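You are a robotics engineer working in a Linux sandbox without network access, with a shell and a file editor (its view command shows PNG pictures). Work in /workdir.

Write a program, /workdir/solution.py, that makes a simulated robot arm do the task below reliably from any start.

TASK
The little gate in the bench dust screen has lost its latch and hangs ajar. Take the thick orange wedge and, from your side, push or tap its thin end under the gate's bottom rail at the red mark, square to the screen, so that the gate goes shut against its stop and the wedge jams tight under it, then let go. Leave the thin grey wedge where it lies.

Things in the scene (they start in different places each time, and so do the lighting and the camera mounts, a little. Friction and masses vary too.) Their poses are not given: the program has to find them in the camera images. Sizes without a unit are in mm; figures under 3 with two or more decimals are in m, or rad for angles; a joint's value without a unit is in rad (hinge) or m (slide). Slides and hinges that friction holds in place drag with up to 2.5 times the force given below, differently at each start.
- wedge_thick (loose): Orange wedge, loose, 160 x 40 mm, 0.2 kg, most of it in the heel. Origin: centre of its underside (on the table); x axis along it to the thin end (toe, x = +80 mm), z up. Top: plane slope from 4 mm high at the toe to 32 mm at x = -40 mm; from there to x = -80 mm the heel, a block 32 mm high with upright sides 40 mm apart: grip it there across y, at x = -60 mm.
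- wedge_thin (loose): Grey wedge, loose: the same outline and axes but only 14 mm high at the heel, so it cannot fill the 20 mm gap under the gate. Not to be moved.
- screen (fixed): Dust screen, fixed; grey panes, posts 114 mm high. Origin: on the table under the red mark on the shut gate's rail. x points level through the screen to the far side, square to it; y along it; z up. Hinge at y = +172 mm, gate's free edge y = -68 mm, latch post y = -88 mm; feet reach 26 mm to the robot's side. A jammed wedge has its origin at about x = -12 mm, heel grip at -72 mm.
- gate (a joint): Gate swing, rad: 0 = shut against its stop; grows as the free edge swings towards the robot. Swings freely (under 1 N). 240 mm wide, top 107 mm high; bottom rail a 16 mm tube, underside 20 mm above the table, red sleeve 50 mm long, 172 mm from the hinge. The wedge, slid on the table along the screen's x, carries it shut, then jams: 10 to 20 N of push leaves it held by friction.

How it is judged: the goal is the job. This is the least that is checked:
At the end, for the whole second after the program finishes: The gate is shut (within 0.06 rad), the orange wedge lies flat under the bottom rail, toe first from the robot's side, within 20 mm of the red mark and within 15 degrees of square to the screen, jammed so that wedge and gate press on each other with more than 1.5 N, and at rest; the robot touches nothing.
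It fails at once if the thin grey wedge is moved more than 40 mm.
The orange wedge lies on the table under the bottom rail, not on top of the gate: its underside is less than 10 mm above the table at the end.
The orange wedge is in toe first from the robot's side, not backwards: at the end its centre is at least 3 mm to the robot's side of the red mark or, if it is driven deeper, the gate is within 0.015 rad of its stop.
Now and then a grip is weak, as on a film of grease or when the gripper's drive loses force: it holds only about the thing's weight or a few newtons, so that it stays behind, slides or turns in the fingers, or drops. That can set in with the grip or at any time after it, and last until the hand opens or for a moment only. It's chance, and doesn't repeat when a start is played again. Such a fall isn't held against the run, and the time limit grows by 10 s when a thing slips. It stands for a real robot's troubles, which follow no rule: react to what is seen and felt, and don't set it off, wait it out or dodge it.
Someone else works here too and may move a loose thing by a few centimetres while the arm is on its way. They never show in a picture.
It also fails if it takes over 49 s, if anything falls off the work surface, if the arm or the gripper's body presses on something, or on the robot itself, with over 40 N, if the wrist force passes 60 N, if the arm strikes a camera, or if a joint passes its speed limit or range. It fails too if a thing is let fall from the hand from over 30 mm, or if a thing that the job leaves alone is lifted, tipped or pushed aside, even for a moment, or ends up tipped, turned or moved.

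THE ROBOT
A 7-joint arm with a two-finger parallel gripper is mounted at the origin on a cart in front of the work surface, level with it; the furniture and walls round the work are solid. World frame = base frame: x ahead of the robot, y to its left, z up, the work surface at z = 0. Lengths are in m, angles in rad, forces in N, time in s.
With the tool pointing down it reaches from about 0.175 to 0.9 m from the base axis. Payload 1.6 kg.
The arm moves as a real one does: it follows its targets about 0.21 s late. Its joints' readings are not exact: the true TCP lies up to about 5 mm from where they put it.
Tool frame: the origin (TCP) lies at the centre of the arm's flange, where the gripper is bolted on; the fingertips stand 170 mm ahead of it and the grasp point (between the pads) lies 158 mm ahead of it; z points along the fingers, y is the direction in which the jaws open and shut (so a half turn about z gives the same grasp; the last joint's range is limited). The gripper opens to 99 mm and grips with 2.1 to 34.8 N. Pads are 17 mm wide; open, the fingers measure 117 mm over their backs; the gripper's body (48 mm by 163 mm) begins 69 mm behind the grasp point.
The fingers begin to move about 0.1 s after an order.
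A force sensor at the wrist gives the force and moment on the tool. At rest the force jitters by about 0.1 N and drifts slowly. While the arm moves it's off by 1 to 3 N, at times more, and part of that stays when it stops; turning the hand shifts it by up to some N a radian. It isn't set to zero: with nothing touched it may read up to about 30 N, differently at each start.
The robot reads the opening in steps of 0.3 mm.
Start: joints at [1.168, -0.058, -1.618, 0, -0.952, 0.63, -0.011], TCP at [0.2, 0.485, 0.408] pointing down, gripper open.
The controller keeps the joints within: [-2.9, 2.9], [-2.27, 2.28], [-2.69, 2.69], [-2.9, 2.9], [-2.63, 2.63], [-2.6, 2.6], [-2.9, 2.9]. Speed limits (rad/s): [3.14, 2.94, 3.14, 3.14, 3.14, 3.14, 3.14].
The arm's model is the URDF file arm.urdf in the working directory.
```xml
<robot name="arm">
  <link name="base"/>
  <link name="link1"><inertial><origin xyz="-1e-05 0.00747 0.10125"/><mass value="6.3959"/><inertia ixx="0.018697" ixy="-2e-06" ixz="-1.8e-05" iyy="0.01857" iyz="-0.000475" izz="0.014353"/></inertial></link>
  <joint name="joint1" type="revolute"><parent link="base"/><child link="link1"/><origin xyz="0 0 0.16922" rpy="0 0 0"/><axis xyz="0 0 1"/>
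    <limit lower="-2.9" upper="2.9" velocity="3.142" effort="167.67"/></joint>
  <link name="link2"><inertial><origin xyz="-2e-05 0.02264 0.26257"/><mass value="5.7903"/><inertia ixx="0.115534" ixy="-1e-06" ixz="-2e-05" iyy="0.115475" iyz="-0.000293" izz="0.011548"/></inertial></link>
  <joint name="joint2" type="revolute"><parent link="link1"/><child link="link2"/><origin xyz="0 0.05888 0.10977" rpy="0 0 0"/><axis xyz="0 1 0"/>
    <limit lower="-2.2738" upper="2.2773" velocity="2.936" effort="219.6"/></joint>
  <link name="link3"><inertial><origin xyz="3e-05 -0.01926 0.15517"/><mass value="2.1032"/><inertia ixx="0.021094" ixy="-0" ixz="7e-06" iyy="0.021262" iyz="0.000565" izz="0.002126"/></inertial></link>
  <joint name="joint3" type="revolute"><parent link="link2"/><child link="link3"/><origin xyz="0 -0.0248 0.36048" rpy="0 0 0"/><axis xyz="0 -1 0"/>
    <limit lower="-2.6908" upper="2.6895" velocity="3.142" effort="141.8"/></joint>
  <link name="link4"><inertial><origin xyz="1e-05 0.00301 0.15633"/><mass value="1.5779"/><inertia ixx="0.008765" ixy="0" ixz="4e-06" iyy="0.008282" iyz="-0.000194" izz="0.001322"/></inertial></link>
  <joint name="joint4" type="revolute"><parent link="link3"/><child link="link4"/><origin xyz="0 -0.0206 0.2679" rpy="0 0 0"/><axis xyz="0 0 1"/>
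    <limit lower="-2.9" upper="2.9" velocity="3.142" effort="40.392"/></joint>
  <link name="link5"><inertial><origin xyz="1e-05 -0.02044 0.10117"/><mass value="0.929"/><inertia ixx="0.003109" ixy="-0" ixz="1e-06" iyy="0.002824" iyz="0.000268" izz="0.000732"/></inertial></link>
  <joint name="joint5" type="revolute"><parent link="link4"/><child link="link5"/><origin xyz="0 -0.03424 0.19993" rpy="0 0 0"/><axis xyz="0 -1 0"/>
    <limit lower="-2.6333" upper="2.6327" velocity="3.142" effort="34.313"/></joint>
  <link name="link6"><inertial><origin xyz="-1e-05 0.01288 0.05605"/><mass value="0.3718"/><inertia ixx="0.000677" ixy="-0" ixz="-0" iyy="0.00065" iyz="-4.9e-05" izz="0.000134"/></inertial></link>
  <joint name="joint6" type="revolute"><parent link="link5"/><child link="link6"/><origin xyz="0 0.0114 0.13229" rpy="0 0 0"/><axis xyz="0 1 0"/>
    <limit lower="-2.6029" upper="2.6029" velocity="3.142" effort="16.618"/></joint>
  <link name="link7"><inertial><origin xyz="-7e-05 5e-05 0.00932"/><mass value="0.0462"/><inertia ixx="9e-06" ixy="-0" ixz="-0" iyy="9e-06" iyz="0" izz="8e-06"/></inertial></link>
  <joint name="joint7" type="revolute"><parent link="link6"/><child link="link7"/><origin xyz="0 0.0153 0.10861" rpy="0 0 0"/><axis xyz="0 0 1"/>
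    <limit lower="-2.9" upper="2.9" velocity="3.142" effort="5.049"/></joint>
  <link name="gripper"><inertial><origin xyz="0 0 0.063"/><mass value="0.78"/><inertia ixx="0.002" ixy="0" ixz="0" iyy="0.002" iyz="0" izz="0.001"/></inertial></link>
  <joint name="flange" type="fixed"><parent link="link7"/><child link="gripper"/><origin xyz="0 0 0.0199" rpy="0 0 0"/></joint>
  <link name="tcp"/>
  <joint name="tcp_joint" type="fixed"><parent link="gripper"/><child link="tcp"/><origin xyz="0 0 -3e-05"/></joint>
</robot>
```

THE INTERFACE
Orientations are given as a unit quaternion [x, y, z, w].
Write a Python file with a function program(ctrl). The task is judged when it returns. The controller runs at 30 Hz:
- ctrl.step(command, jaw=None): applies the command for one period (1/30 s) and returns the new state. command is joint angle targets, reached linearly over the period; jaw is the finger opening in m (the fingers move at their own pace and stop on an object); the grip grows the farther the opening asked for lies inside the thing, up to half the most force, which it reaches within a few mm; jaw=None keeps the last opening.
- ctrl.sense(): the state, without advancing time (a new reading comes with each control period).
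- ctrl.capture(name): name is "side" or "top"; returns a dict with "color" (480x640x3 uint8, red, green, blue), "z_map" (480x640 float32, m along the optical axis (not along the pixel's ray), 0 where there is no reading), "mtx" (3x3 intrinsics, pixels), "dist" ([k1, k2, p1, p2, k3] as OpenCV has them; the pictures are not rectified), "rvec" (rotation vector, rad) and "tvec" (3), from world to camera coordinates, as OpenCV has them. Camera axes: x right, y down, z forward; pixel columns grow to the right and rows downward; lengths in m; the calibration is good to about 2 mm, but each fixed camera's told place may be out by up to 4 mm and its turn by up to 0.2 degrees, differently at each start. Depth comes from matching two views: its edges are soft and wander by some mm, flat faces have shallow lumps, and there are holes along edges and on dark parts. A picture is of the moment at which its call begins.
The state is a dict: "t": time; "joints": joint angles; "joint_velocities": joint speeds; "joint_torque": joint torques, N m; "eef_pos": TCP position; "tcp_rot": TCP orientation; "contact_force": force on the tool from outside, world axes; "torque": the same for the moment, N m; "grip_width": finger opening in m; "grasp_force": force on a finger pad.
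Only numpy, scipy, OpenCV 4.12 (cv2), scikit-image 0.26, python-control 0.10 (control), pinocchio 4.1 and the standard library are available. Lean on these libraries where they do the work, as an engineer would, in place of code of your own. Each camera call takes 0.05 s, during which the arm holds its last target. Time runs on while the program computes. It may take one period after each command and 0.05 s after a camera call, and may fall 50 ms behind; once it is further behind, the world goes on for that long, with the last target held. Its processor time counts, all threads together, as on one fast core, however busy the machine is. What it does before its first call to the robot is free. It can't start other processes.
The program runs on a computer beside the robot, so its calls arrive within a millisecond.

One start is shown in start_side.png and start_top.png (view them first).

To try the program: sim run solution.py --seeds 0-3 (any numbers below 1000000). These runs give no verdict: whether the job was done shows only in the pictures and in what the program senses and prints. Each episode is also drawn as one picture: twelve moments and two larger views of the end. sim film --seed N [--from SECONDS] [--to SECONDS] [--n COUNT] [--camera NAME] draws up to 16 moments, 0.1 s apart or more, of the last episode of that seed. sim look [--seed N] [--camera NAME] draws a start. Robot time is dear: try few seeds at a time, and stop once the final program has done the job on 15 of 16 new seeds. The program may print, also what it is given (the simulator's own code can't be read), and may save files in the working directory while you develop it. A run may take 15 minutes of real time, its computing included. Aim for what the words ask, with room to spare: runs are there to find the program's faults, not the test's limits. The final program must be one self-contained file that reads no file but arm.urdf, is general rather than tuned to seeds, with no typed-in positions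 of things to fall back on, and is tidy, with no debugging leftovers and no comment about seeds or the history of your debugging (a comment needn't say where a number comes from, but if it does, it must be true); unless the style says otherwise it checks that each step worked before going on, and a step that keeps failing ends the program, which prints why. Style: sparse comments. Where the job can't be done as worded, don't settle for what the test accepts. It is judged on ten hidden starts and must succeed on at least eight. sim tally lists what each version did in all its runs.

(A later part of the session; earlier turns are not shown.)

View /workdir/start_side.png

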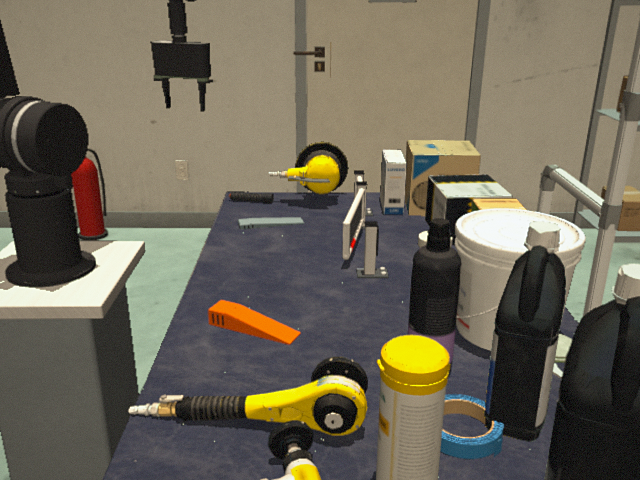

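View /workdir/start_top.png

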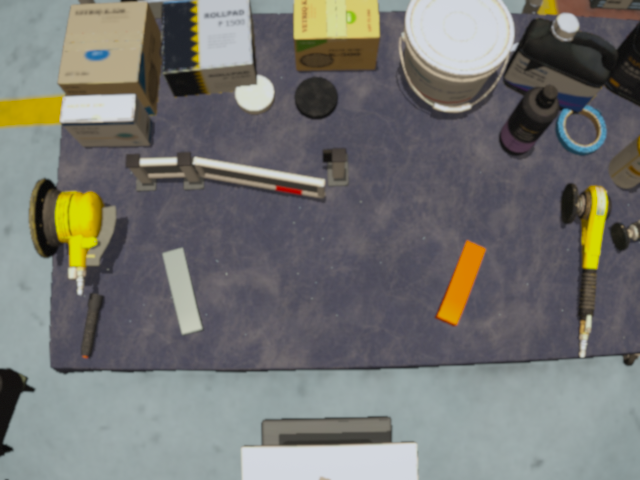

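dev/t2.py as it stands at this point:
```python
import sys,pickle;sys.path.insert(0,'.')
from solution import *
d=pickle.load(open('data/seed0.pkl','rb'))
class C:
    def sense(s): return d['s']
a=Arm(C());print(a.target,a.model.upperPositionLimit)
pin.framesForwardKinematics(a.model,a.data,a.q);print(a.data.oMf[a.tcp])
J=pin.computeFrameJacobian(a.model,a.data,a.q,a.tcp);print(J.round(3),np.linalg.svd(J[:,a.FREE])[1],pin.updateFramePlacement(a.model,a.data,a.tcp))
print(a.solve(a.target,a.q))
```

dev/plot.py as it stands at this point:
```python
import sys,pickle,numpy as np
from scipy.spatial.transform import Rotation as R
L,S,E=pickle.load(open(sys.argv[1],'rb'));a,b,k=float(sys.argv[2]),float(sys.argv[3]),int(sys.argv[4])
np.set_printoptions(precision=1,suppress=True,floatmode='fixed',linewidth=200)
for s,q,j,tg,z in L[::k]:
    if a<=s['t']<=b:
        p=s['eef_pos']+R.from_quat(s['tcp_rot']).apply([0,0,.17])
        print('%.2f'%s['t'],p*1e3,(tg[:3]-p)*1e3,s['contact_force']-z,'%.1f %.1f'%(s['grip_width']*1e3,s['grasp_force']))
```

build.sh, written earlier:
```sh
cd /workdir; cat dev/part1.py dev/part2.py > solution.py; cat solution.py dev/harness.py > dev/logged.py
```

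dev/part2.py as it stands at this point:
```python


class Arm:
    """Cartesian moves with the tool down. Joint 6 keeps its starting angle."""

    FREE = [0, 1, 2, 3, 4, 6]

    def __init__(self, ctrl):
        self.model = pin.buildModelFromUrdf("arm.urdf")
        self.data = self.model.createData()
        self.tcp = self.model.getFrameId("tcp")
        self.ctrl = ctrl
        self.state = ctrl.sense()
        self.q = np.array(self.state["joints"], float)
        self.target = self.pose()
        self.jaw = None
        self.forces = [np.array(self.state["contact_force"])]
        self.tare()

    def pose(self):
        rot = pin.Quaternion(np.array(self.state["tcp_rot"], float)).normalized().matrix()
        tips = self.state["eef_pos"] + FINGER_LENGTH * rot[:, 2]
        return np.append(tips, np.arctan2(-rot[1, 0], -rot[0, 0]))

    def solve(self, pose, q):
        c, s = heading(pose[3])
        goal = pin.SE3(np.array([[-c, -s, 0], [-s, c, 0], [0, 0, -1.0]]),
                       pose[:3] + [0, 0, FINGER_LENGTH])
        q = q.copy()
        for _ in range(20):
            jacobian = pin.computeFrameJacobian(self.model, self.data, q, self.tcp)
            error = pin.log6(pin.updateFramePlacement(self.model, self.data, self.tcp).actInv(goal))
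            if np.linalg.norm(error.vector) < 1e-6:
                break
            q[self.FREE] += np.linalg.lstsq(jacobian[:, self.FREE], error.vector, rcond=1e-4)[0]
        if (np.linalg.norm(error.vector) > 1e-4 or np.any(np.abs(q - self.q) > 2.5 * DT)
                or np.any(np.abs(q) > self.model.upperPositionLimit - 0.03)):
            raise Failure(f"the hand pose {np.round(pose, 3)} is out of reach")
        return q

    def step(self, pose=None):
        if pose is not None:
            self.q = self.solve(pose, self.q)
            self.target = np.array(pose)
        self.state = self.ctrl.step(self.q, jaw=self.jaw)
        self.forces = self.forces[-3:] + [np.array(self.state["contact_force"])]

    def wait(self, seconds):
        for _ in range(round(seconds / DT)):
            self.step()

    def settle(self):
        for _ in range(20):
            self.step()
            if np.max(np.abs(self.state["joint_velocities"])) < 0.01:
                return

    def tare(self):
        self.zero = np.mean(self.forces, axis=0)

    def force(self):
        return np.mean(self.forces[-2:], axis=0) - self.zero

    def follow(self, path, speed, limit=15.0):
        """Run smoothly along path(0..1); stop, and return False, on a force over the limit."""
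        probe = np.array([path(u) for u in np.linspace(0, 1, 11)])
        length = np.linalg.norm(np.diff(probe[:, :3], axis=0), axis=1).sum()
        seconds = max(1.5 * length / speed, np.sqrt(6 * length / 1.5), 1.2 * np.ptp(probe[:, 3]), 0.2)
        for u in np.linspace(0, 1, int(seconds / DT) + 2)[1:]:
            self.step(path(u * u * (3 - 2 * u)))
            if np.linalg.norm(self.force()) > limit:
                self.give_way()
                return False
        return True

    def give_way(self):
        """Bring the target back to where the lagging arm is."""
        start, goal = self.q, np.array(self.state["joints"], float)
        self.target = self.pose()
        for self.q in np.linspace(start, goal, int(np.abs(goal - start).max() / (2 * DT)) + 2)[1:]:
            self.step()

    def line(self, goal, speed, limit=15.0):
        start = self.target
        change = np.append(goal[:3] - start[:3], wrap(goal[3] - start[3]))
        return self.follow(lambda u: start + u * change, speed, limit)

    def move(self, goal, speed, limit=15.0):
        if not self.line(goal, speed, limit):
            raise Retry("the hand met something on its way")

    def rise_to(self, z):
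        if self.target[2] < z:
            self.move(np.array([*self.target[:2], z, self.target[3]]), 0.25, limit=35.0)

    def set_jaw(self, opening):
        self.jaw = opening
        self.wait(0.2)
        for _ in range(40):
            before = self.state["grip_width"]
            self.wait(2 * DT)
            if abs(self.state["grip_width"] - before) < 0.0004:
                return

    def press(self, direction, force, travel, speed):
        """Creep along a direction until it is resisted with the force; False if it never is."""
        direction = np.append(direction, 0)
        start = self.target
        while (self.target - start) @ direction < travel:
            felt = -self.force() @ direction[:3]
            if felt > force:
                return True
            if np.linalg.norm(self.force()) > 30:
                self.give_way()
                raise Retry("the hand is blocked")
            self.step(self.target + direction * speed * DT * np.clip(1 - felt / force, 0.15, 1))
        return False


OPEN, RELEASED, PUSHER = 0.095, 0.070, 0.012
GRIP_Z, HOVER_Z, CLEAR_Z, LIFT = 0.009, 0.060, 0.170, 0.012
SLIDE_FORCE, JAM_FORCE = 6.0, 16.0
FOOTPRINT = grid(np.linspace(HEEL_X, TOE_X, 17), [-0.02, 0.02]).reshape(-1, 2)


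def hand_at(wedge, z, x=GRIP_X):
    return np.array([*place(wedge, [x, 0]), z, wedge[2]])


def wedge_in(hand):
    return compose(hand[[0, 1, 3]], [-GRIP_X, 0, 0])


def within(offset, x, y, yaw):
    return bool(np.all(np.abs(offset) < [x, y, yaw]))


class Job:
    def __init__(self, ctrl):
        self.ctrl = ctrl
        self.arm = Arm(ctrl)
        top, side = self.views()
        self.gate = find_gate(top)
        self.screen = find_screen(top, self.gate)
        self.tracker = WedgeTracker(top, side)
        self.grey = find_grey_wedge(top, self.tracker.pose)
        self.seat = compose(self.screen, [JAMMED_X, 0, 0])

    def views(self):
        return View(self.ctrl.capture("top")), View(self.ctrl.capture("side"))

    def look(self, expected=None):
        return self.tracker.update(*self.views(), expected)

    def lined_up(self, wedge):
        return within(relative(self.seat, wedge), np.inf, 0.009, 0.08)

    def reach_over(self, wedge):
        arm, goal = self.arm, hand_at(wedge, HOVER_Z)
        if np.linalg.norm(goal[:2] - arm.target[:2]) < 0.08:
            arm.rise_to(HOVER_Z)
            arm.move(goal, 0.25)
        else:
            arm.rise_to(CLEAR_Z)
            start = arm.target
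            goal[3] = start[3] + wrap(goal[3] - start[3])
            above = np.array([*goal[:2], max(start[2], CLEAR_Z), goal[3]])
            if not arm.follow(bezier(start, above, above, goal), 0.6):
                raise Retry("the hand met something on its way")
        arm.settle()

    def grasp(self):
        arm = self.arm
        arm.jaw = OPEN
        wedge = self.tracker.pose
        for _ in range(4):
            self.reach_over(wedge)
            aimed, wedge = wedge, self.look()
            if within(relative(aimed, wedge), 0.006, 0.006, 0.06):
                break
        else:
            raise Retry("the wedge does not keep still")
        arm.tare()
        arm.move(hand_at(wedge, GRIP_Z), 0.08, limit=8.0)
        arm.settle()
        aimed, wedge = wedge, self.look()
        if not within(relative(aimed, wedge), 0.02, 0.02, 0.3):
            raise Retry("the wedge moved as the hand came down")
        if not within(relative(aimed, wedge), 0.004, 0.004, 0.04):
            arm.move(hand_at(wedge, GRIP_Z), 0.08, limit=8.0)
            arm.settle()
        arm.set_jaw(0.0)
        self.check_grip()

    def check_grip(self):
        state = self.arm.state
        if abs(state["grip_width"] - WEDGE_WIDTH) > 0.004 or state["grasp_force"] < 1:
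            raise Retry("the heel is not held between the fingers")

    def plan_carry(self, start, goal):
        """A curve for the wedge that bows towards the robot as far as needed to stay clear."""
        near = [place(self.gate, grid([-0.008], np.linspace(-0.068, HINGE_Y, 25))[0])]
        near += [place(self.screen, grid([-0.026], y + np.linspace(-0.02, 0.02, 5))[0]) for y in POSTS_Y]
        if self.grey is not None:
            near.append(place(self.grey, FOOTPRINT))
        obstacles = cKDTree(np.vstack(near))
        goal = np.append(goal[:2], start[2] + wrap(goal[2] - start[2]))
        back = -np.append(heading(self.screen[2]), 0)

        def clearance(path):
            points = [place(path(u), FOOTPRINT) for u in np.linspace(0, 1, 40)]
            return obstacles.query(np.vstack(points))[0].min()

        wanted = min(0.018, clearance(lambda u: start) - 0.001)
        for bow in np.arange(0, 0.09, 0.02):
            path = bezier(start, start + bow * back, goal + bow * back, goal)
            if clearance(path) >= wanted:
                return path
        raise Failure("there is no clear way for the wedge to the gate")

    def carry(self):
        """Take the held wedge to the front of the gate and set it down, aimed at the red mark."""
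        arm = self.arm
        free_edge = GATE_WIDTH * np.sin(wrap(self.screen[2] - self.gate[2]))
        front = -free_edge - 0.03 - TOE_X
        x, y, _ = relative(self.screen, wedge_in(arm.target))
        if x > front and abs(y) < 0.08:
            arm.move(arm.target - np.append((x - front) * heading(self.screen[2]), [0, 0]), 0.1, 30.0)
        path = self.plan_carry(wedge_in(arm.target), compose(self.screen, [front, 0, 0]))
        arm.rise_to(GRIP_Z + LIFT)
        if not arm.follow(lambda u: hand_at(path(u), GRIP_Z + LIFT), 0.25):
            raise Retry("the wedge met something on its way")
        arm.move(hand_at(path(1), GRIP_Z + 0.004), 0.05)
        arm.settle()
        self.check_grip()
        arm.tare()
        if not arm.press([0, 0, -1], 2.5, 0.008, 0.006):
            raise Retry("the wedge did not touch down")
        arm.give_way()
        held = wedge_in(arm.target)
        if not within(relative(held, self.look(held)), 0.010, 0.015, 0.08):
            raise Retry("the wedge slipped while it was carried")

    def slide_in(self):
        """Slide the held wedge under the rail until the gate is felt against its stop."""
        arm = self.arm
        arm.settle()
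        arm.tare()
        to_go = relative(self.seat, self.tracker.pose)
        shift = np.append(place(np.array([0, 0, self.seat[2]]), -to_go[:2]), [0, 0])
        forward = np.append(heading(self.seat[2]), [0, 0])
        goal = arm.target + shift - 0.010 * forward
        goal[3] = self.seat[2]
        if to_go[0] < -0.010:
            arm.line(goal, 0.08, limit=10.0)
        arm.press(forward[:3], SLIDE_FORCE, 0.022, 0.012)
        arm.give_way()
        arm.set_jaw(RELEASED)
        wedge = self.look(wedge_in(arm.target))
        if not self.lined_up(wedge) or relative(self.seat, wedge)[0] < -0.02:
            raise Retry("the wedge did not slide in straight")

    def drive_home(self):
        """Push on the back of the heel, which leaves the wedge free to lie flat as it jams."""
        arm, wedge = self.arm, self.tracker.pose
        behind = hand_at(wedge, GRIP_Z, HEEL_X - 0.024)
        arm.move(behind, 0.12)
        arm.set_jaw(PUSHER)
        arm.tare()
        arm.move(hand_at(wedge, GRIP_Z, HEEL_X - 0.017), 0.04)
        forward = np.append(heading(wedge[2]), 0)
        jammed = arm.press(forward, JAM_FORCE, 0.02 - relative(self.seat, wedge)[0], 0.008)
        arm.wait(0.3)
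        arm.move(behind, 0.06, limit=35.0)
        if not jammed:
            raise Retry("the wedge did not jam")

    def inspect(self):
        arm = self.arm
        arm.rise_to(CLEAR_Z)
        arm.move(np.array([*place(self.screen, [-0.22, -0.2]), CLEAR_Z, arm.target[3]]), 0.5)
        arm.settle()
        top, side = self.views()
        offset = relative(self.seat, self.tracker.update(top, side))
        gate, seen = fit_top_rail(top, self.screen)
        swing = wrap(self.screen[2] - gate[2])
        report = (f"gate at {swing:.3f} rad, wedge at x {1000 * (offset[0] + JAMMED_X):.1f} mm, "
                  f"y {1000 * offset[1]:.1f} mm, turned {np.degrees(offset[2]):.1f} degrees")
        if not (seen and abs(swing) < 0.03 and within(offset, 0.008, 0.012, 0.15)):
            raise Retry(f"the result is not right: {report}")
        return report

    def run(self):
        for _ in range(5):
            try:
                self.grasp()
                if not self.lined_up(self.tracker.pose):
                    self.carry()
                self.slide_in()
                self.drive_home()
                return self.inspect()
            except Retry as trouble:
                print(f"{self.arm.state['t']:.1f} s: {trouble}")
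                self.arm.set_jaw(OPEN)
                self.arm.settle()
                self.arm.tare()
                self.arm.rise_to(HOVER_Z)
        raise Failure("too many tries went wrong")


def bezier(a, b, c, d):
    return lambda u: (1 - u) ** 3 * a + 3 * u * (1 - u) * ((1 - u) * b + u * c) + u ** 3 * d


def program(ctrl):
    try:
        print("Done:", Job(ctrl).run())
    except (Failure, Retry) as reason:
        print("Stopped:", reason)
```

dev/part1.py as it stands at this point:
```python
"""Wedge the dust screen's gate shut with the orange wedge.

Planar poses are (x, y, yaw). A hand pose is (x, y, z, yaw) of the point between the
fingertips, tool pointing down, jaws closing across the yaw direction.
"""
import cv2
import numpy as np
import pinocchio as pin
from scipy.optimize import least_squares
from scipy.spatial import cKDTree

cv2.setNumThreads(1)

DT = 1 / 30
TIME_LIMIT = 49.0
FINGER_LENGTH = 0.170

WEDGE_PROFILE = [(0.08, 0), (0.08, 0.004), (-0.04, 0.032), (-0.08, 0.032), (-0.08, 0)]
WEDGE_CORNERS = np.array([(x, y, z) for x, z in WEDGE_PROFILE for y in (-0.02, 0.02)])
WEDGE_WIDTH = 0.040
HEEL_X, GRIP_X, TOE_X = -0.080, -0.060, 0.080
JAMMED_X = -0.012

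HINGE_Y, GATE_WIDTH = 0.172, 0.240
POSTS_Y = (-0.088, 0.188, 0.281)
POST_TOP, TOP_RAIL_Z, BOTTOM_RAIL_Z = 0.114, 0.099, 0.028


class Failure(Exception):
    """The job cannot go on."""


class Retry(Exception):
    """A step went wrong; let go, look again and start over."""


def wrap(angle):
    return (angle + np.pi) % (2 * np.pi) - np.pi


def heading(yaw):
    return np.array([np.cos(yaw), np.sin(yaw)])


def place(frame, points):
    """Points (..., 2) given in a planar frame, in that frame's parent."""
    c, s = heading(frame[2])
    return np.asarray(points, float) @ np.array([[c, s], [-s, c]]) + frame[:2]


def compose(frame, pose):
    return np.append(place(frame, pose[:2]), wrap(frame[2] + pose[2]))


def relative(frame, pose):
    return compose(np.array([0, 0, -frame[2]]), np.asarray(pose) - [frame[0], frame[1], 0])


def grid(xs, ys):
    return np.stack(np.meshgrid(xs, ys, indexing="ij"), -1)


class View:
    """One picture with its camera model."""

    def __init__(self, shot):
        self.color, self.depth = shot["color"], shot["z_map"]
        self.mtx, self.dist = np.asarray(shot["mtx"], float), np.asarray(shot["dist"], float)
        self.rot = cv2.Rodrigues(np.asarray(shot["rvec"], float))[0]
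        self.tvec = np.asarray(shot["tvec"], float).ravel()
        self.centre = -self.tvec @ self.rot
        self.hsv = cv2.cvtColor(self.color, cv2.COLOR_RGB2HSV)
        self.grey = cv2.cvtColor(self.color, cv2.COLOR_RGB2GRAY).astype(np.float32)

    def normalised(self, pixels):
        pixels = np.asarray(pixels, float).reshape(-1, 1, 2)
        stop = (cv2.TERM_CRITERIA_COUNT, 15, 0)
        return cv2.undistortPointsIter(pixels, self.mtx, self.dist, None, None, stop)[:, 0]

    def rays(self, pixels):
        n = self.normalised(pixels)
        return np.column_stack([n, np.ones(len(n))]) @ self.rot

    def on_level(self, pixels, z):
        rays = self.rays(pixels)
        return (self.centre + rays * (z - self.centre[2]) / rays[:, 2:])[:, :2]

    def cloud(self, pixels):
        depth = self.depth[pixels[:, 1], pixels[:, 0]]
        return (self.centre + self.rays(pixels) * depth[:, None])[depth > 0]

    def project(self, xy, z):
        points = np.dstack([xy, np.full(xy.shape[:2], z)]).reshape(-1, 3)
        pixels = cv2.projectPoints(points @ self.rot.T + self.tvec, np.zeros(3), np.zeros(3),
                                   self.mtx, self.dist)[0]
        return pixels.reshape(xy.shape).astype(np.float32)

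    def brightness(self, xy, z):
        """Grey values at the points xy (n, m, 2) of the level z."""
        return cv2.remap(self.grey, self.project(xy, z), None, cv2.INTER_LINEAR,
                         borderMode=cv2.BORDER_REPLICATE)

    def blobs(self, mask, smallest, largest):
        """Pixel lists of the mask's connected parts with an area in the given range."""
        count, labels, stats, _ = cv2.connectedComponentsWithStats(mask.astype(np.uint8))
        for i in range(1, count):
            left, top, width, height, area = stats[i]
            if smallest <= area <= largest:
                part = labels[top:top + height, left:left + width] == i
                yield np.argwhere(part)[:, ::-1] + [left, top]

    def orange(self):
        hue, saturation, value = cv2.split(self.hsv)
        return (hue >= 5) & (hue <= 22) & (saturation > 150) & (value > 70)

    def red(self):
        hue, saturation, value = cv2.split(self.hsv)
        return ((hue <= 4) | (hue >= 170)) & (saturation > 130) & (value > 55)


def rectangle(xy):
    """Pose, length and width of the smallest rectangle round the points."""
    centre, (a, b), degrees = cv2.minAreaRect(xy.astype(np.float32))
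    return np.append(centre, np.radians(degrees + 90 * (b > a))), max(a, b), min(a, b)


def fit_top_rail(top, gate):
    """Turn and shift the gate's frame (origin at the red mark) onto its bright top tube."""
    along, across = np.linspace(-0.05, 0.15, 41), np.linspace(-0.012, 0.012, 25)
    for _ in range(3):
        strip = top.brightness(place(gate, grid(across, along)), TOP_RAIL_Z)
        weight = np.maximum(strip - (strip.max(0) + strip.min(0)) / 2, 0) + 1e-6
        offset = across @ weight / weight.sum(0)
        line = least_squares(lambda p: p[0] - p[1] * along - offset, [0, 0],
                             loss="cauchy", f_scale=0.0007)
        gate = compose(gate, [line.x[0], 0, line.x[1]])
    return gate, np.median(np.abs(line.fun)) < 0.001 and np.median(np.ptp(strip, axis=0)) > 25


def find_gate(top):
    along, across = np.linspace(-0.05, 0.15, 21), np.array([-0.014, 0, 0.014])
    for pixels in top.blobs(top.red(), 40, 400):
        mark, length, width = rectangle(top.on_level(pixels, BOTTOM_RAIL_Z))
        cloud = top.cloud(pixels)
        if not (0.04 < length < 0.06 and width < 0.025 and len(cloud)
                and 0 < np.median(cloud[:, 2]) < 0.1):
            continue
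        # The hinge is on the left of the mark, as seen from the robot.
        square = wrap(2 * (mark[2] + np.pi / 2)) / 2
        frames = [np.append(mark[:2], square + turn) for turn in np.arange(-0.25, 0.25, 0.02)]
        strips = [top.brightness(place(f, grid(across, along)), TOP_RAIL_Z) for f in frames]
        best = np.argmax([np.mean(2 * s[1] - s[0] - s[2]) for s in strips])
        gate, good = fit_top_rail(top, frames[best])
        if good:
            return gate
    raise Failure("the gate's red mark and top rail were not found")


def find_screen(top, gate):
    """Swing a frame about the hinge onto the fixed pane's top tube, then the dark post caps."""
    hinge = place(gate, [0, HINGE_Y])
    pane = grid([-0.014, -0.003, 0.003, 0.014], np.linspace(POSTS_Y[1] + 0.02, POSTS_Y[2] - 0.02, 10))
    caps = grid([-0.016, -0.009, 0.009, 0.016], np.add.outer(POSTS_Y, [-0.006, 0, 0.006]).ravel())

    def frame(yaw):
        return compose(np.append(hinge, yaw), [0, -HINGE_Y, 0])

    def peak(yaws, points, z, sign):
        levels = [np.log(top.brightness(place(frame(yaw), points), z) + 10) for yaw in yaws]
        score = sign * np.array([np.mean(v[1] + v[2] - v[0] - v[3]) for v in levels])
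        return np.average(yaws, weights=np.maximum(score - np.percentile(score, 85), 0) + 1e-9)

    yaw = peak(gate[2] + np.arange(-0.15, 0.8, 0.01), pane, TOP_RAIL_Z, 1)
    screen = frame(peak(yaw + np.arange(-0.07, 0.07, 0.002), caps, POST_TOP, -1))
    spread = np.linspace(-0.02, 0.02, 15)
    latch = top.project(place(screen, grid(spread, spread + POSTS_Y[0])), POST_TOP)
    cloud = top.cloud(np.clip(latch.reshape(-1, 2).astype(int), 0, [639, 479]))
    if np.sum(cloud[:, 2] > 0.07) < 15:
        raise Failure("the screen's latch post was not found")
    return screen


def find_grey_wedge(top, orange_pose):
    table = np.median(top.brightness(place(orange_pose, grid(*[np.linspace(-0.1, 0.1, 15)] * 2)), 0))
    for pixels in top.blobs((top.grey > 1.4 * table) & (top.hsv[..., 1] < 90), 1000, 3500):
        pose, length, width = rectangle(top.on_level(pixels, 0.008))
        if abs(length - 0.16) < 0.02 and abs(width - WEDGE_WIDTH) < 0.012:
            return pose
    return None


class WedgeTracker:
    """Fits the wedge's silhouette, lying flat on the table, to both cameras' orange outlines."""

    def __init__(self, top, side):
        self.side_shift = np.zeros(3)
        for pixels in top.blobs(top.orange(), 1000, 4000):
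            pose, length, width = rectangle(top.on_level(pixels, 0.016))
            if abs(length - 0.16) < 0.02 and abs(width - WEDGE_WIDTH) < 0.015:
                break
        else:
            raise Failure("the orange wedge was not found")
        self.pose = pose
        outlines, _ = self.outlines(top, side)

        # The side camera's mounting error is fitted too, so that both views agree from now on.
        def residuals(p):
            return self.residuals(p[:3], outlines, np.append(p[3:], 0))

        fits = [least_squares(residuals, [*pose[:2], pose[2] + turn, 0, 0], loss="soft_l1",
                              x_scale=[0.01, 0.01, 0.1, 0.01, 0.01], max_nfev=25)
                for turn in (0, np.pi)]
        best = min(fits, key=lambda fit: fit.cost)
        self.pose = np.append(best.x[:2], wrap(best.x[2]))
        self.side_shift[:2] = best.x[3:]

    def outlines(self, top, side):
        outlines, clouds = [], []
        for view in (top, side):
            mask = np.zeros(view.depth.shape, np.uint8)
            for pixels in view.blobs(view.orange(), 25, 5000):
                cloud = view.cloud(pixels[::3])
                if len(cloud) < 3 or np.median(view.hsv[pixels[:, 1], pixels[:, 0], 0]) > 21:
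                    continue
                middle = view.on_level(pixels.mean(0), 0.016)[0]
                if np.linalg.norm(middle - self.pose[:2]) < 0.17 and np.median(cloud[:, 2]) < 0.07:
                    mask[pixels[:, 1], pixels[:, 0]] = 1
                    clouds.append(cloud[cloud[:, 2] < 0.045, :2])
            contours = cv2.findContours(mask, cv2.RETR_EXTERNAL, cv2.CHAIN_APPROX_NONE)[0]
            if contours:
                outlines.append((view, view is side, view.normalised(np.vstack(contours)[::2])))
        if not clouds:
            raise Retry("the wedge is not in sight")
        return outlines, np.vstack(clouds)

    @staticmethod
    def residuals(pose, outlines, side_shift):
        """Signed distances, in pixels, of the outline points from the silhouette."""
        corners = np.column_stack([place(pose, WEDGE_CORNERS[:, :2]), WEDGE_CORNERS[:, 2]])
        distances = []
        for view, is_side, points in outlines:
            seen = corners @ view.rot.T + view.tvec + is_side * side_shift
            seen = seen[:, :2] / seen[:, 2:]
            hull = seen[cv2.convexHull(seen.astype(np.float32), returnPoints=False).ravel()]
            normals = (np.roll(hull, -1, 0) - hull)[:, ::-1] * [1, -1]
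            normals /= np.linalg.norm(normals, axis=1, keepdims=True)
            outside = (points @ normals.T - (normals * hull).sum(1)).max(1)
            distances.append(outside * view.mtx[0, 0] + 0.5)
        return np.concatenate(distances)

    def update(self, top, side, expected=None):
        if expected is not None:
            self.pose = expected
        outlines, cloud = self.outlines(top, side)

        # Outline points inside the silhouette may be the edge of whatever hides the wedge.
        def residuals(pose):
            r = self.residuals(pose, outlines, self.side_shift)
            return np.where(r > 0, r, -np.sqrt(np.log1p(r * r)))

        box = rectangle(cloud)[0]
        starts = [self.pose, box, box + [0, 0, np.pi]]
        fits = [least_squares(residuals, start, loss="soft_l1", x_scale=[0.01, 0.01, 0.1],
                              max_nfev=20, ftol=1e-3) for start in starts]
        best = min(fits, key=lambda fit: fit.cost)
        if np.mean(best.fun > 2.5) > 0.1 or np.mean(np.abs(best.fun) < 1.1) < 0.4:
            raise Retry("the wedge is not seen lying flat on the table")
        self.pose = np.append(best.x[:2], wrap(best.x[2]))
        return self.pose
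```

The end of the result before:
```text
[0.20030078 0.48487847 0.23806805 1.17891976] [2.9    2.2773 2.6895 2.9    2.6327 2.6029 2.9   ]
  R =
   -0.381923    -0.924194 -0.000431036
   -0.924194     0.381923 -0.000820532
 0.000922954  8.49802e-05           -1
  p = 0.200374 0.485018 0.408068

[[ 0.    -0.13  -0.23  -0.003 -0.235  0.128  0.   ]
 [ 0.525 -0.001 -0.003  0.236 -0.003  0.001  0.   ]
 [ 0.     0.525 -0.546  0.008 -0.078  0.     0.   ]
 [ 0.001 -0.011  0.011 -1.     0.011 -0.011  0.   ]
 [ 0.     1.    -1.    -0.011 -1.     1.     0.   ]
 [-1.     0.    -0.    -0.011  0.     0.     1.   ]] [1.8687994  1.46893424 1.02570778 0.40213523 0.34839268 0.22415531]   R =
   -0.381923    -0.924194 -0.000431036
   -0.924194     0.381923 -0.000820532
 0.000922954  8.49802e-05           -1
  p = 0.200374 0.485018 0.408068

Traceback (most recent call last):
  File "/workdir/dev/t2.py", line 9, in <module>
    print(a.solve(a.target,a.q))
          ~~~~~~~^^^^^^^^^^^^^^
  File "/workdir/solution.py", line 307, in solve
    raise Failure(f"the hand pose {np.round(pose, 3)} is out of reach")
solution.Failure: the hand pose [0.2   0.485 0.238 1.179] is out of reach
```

```bash
cd /workdir; sed -i 's|^            jacobian = pin.computeFrameJacobian(self.model, self.data, q, self.tcp)|&\n            pin.framesForwardKinematics(self.model, self.data, q)|; s|pin.updateFramePlacement(self.model, self.data, self.tcp).actInv|self.data.oMf[self.tcp].actInv|' dev/part2.py; sh dev/build.sh; python3 dev/t2.py | tail -1 | grep -v Fail && sim run dev/logged.py --seeds 0; ls pics
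```

```text
 -9.50919039e-01  6.29736376e-01 -1.11899925e-02]
seed 0: ran (2.22 s, 0.22 s of it while the program computed)
  peaks (forces smoothed over 0.04 s; joint_speed as a share of its limit): {'wrist_N': 3.0, 'joint_speed': 0.58}
  printed:
    Stopped: the hand pose [0.291 0.124 0.237 0.715] is out of reach
    /workdir/data/log_214697.pkl [(0.0, 'grasp')] [ 0.661 -0.04  -0.237]
seed 0 drawn, picture: /workdir/pics/film_8_0.png
1 run
all_side.png
all_top.png
d.png
d2.png
film_8_0.png
```

```bash
cd /workdir; python3 - <<'E'
s=open('dev/part2.py').read()
s=s.replace('''        if (np.linalg.norm(error.vector) > 1e-4 or np.any(np.abs(q - self.q) > 2.5 * DT)
                or np.any(np.abs(q) > self.model.upperPositionLimit - 0.03)):
''','''        if np.linalg.norm(error.vector) > 1e-4 or np.any(np.abs(q) > self.model.upperPositionLimit - 0.03):
''')
s=s.replace('''        probe = np.array([path(u) for u in np.linspace(0, 1, 11)])
        length = np.linalg.norm(np.diff(probe[:, :3], axis=0), axis=1).sum()
        seconds = max(1.5 * length / speed, np.sqrt(6 * length / 1.5), 1.2 * np.ptp(probe[:, 3]), 0.2)
''','''        poses, joints = [path(u) for u in np.linspace(0, 1, 21)], [self.q]
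        for pose in poses[1:]:
            joints.append(self.solve(pose, joints[-1]))
        length = np.linalg.norm(np.diff(poses, axis=0)[:, :3], axis=1).sum()
        sweep = 20 * np.abs(np.diff(joints, axis=0)).max()
        seconds = max(1.5 * length / speed, np.sqrt(6 * length / ACCELERATION), 1.5 * sweep / JOINT_SPEED, 0.2)
''')
s=s.replace('''            start = arm.target
            goal[3] = start[3] + wrap(goal[3] - start[3])
            above = np.array([*goal[:2], max(start[2], CLEAR_Z), goal[3]])
            if not arm.follow(bezier(start, above, above, goal), 0.6):
                raise Retry("the hand met something on its way")
''','''            arm.swing(goal)
''')
s=s.replace('''    def rise_to(''','''    def swing(self, goal):
        """Move on an arc about the base, changing height only towards the end."""
        start, end = (np.array([np.hypot(x, y), np.arctan2(y, x), z, wrap(yaw - np.arctan2(y, x))])
                      for x, y, z, yaw in (self.target, goal))

        def path(u):
            across = 1 - (1 - u) ** 1.5
            radius, bearing, z, turn = start + (end - start) * [across, across, u ** 3, across]
            return np.array([*radius * heading(bearing), z, bearing + turn])

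        if not self.follow(path, 0.6):
            raise Retry("the hand met something on its way")

    def rise_to(''')
s=s.replace('''        arm.move(np.array([*place(self.screen, [-0.22, -0.2]), CLEAR_Z, arm.target[3]]), 0.5)
''','''        bearing = np.arctan2(self.seat[1], self.seat[0]) + 0.6
        arm.swing(np.array([*0.45 * heading(bearing), CLEAR_Z, bearing]))
''')
open('dev/part2.py','w').write(s)
E
sed -i 's/^FINGER_LENGTH = 0.170/&\nJOINT_SPEED, ACCELERATION = 1.8, 1.5/' dev/part1.py
sh dev/build.sh; sim run dev/logged.py --seeds 0
```

```text
seed 0: ran (16.32 s, 0.29 s of it while the program computed)
  peaks (forces smoothed over 0.04 s; joint_speed as a share of its limit): {'wrist_N': 2.89, 'joint_speed': 0.43}
  printed:
       look 2.9 seat [-151.6 -244.2   27. ] hand [-0.7 -0.1  0.1]
       look 4.3 seat [-151.6 -244.1   26.9] hand [-0.1  0.3 -0.1]
    8.9 s: the wedge did not touch down
    12.4 s: the wedge is not in sight
    13.1 s: the wedge is not in sight
    13.8 s: the wedge is not in sight
    14.4 s: the wedge is not in sight
    Stopped: too many tries went wrong
    /workdir/data/log_214697.pkl [(0.0, 'grasp'), (4.9, 'carry'), (10.0, 'grasp'), (12.8, 'grasp'), (13.5, 'grasp'), (14.2, 'grasp')] [ 0.661 -0.04  -0.237]
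seed 0 drawn, picture: /workdir/pics/film_9_0.png
1 run
```

View /workdir/pics/film_9_0.png

```bash
cd /workdir; python3 dev/plot.py data/log_214697.pkl 3 12.5 3
cat > dev/shots.py <<'E'
import sys,pickle,numpy as np,cv2
L,S,E=pickle.load(open(sys.argv[1],'rb'))
ims=[]
for (t,_,a),(_,_,b) in zip(S[::2],S[1::2]):
    im=np.vstack([a['color'][100:400,110:530],b['color'][130:380,110:530]])[...,::-1].copy()
    cv2.putText(im,'%.1f'%t,(5,20),0,.7,(0,255,0),2);ims.append(im)
ims=ims[:12]
while len(ims)%4: ims.append(ims[0]*0)
cv2.imwrite('pics/shots.png',np.vstack([np.hstack(ims[i:i+4]) for i in range(0,len(ims),4)]))
E
python3 dev/shots.py data/log_214697.pkl
```

View /workdir/pics/shots.png

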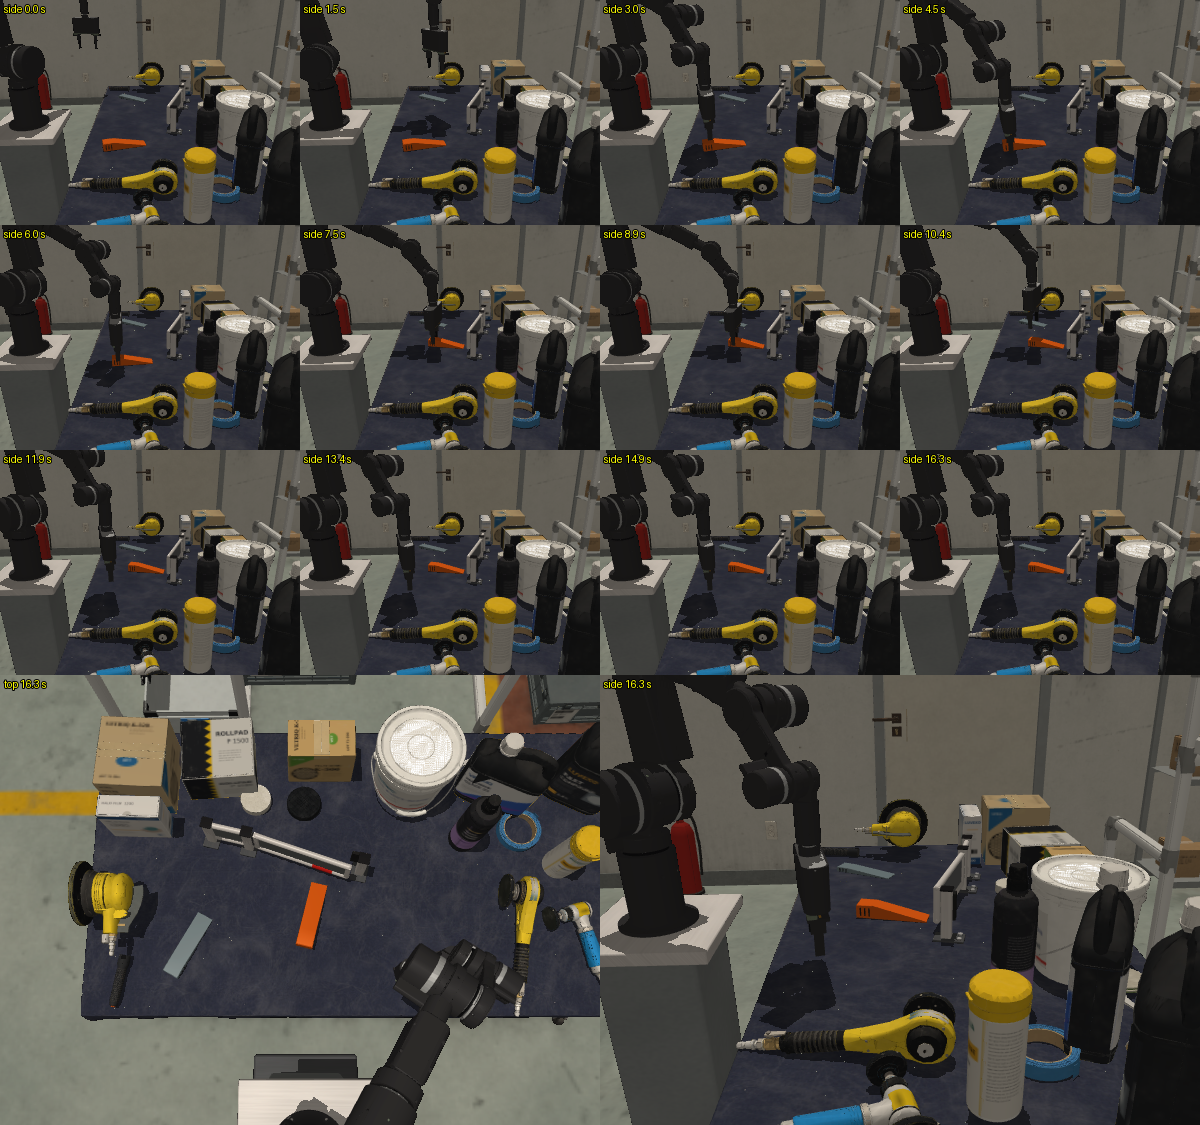

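```text
3.13 [ 386.7 -252.8   60.4] [-0.3 -0.0 -2.0] [ 0.1  0.1 -0.2] 94.9 0.0
3.23 [ 386.7 -252.8   59.7] [-0.3  0.1 -5.4] [ 0.2 -0.2 -0.1] 94.9 0.0
3.33 [ 386.8 -253.0   57.5] [-0.5  0.2 -9.2] [ 0.1 -0.1 -0.0] 94.9 0.0
3.43 [ 386.7 -253.0   53.1] [ -0.3   0.1 -12.1] [-0.3  0.1  0.5] 94.9 0.0
3.53 [ 386.4 -252.9   46.9] [ -0.1  -0.0 -13.8] [ 0.3  0.3 -0.6] 94.9 0.0
3.63 [ 386.3 -252.8   39.7] [  0.1  -0.1 -14.3] [-0.5 -0.2 -0.9] 94.9 0.0
3.73 [ 386.2 -252.8   32.2] [  0.2  -0.2 -13.7] [-0.1  0.1 -0.1] 94.9 0.0
3.83 [ 386.1 -252.8   24.8] [  0.3  -0.3 -11.8] [ 0.3 -0.2  0.3] 94.9 0.0
3.93 [ 386.0 -252.8   18.3] [ 0.3 -0.3 -8.6] [-0.6  0.5 -0.6] 94.9 0.0
4.03 [ 386.0 -252.8   13.5] [ 0.4 -0.3 -4.5] [-0.4  0.4  0.2] 94.9 0.0
4.13 [ 386.0 -252.8   10.7] [ 0.3 -0.2 -1.7] [ 0.1 -0.6 -0.1] 94.9 0.0
4.23 [ 386.3 -253.0    9.8] [ 0.1 -0.1 -0.8] [ 0.1 -0.0 -0.0] 94.9 0.0
4.33 [ 386.6 -253.2    9.7] [-0.2  0.1 -0.7] [-0.0  0.1 -0.1] 94.9 0.0
4.53 [ 386.5 -253.2    9.4] [-0.2  0.1 -0.4] [ 0.0  0.2 -0.3] 94.9 0.0
4.63 [ 386.5 -253.1    9.2] [-0.1  0.0 -0.2] [ 0.0  0.2 -0.1] 78.3 0.0
4.73 [ 386.4 -253.1    9.1] [-0.1  0.0 -0.1] [-0.0 -0.0 -0.0] 52.8 0.0
4.83 [ 386.2 -253.0    9.0] [ 0.2 -0.1  0.0] [-0.8  0.6  1.6] 39.9 17.3
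4.93 [ 386.3 -253.0    9.0] [ 0.1 -0.0  0.6] [-0.8  0.7  1.6] 39.9 17.3
5.03 [ 386.2 -253.0    9.0] [ 0.1 -0.1  7.3] [ 0.3 -0.0 -0.7] 39.9 17.4
5.13 [ 385.2 -252.3   10.7] [ 1.1 -0.7 10.3] [-0.7 -0.3 -2.7] 39.9 17.4
5.23 [ 385.7 -252.6   15.7] [ 0.7 -0.3  5.3] [-0.0  0.0 -1.6] 39.6 17.4
5.33 [ 386.8 -253.4   19.7] [-0.1  1.5  1.3] [-0.1  0.4 -1.8] 39.6 17.4
5.43 [ 386.9 -253.3   20.8] [1.1 5.6 0.2] [-0.3 -0.6 -1.7] 39.6 17.4
5.53 [ 387.5 -251.2   21.1] [ 3.3 12.9 -0.1] [-0.2 -1.0 -1.4] 39.6 17.4
5.63 [ 389.3 -245.6   21.1] [ 6.6 23.5 -0.1] [-1.4 -1.3 -0.3] 39.6 17.4
5.73 [ 392.6 -234.7   21.1] [10.5 36.0 -0.1] [ 0.1 -2.1  0.6] 39.6 17.4
5.83 [ 398.0 -217.6   21.1] [14.5 48.6 -0.1] [-0.0 -2.2 -1.3] 39.6 17.4
5.93 [ 405.6 -194.1   21.1] [17.8 58.8 -0.1] [ 0.9 -0.7 -0.2] 39.6 17.4
6.03 [ 415.3 -165.3   21.3] [19.6 64.7 -0.3] [ 0.0 -1.0 -1.1] 39.6 17.4
6.13 [ 426.1 -133.2   21.6] [19.7 65.3 -0.6] [-1.2 -1.6 -0.1] 39.6 17.4
6.23 [ 436.5 -100.2   21.6] [18.8 60.1 -0.6] [-1.5 -1.5 -0.2] 39.6 17.4
6.33 [446.5 -69.4  21.6] [16.1 50.3 -0.6] [-1.5 -1.7  1.1] 39.6 17.4
6.43 [455.2 -43.2  21.5] [12.3 37.9 -0.5] [-1.2 -1.5  0.6] 39.6 17.4
6.53 [461.8 -23.0  21.4] [ 8.3 25.1 -0.4] [-1.6 -2.4  1.8] 39.6 17.4
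6.63 [466.1  -9.2  21.2] [ 5.0 14.2 -0.2] [-0.7 -1.6  1.6] 39.6 17.4
6.73 [468.6  -1.1  21.1] [ 2.7  6.7 -0.1] [-0.7 -2.0  1.7] 39.6 17.4
6.83 [469.9   2.6  21.0] [ 1.5  3.0 -0.4] [-0.7 -2.0  1.6] 39.6 17.4
6.93 [470.6   4.1  21.0] [ 0.8  1.6 -4.0] [-1.0 -1.9  2.1] 39.6 17.4
7.03 [471.7   4.6  20.0] [-0.3  1.1 -6.7] [-0.6 -2.6  1.8] 39.6 17.4
7.13 [472.2   4.9  17.3] [-0.8  0.7 -4.3] [-0.7 -1.9  2.3] 39.6 17.4
7.23 [471.3   5.1  14.4] [ 0.1  0.5 -1.4] [-0.2 -1.4  1.4] 39.6 17.4
7.33 [471.0   5.2  13.3] [ 0.3  0.4 -0.3] [-0.4 -2.1  1.4] 39.9 17.4
7.43 [471.2   5.3  13.2] [ 0.2  0.3 -0.6] [-0.3 -0.1  0.2] 39.9 17.4
7.53 [471.2   5.5  13.0] [ 0.1  0.2 -1.0] [-0.2 -0.3  0.1] 39.9 17.4
7.63 [471.5   5.5  12.7] [-0.1  0.1 -1.3] [-0.1 -0.5  0.2] 39.9 17.4
7.73 [471.5   5.5  12.1] [-0.1  0.1 -1.2] [ 0.0 -0.1  0.2] 39.9 17.4
7.83 [471.5   5.5  11.5] [-0.1  0.1 -1.2] [ 0.1 -0.2  0.3] 39.9 17.4
7.93 [471.4   5.5  10.9] [-0.1  0.1 -1.1] [ 0.2 -0.1  0.3] 39.9 17.4
8.03 [471.4   5.6  10.3] [-0.0  0.0 -1.0] [ 0.0 -0.3  0.2] 39.9 17.4
8.13 [471.4   5.7   9.8] [-0.0 -0.1 -1.0] [ 0.1 -0.1  0.2] 39.9 17.4
8.23 [471.4   5.7   9.3] [-0.0 -0.1 -1.0] [ 0.0 -0.0  0.6] 39.9 17.4
8.33 [471.4   5.7   8.8] [-0.0 -0.1 -1.0] [-0.0 -0.5  0.6] 39.9 17.4
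8.43 [471.4   5.7   8.2] [-0.0 -0.1 -1.0] [-0.3 -0.3  0.5] 39.9 17.4
8.53 [471.4   5.7   7.7] [-0.0 -0.1 -1.0] [-0.1  0.1  0.3] 39.9 17.4
8.63 [471.4   5.7   7.2] [-0.0 -0.1 -1.0] [-0.0 -0.4  0.0] 39.9 17.4
8.73 [471.4   5.7   6.8] [-0.0 -0.0 -1.0] [ 0.1 -0.1  0.5] 39.9 17.4
8.83 [471.3   5.7   6.2] [ 0.0 -0.1 -1.0] [-0.2 -0.2  0.2] 39.9 17.4
8.93 [471.4   5.7   5.7] [-0.0 -0.0 -0.9] [-0.5 -0.3  0.3] 39.9 17.4
9.03 [471.3   5.8   5.1] [ 0.0 -0.2 -0.3] [ 0.3  1.3 -1.0] 43.0 0.0
9.13 [471.2   6.0   4.7] [ 0.2 -0.3  0.1] [ 0.2  1.7 -1.4] 64.8 0.0
9.23 [471.2   6.0   4.7] [ 0.1 -0.3  0.2] [ 0.2  1.7 -1.4] 88.7 0.0
9.33 [471.3   6.0   4.7] [ 0.1 -0.3  0.1] [ 0.3  1.8 -1.4] 94.2 0.0
9.43 [471.3   6.0   4.7] [ 0.1 -0.3  0.2] [ 0.3  1.6 -1.3] 94.9 0.0
9.53 [471.4   5.9   4.7] [-0.0 -0.3  2.8] [ 0.0 -0.0 -0.1] 94.9 0.0
9.63 [470.9   6.0   5.1] [ 0.5 -0.3 14.0] [ 0.5 -0.1 -0.3] 94.9 0.0
9.73 [469.5   5.9  10.0] [ 1.8 -0.2 25.2] [ 0.0  0.1 -0.9] 94.9 0.0
9.83 [470.4   5.8  22.0] [ 0.9 -0.2 28.3] [ 0.1  0.5 -0.2] 94.9 0.0
9.93 [472.1   5.8  37.3] [-0.8 -0.2 22.0] [-0.7  0.7 -0.6] 94.9 0.0
10.03 [473.3   5.8  50.4] [-1.9 -0.1 12.6] [ 0.3  1.5 -0.5] 94.9 0.0
10.13 [472.7   5.8  58.2] [-1.4 -0.1 19.0] [ 0.7  0.5 -1.0] 94.9 0.0
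10.23 [470.4   5.8  65.8] [ 0.9 -0.2 32.9] [-1.0  0.9 -0.7] 94.9 0.0
10.33 [469.9   5.7  80.3] [ 1.5 -0.1 42.9] [ 0.5 -0.1 -1.3] 94.9 0.0
10.43 [470.7   5.8 101.1] [ 0.7 -0.1 45.1] [ 0.5  0.5 -0.3] 94.9 0.0
10.53 [471.7   5.8 124.2] [-0.3 -0.1 39.1] [ 0.6 -0.3  0.6] 94.9 0.0
10.63 [472.5   5.8 145.3] [-1.2 -0.1 24.7] [ 1.1 -1.2  0.4] 94.9 0.0
10.73 [473.1   5.7 160.0] [-1.9 -6.8 10.0] [ 0.5 -0.2  0.7] 94.9 0.0
10.83 [472.3   3.1 166.1] [ -2.2 -22.5   3.9] [-0.1  0.5  0.0] 94.9 0.0
10.93 [470.7  -6.9 167.5] [ -3.4 -39.4   2.3] [ 0.3  0.1 -0.6] 94.9 0.0
11.03 [469.1 -25.5 168.1] [ -7.4 -53.3   0.8] [0.5 0.1 0.2] 94.9 0.0
11.13 [466.4 -51.5 168.5] [-13.2 -61.9  -2.0] [-0.2  0.1  0.5] 94.9 0.0
11.23 [460.5 -82.5 167.4] [-18.4 -64.9  -5.9] [-0.4  1.8  0.4] 94.9 0.0
11.33 [ 452.2 -115.6  164.5] [-23.0 -62.6 -11.6] [-0.9  0.0 -0.0] 94.9 0.0
11.43 [ 441.6 -148.1  159.0] [-25.2 -56.1 -18.9] [ 0.4 -1.0 -1.7] 94.9 0.0
11.53 [ 429.6 -177.7  150.1] [-24.8 -46.8 -26.8] [-0.2 -0.8 -0.5] 94.9 0.0
11.63 [ 417.5 -202.9  137.4] [-21.7 -36.0 -33.5] [-0.2 -0.9  1.9] 94.9 0.0
11.73 [ 406.5 -222.5  120.9] [-16.5 -25.1 -36.3] [ 1.1 -1.3  0.7] 94.9 0.0
11.83 [ 397.5 -236.4  102.5] [-10.4 -15.4 -33.5] [-0.9 -0.7 -0.2] 94.9 0.0
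11.93 [ 391.1 -244.9   84.7] [ -4.8  -8.0 -24.1] [ 1.2 -0.9 -0.3] 94.9 0.0
12.03 [ 387.1 -249.0   70.7] [ -0.8  -3.9 -10.7] [-0.4 -0.4 -1.3] 94.9 0.0
12.13 [ 385.9 -250.8   63.6] [ 0.4 -2.0 -3.6] [-0.0  0.3 -0.9] 94.9 0.0
12.23 [ 386.6 -252.1   61.9] [-0.2 -0.7 -1.9] [-0.0  0.6 -0.1] 94.9 0.0
12.33 [ 387.1 -252.7   61.6] [-0.7 -0.1 -1.6] [-0.0  0.8  0.2] 94.9 0.0
12.43 [ 387.0 -252.9   61.2] [-0.6  0.1 -1.2] [-0.3  0.8  0.0] 94.9 0.0
```

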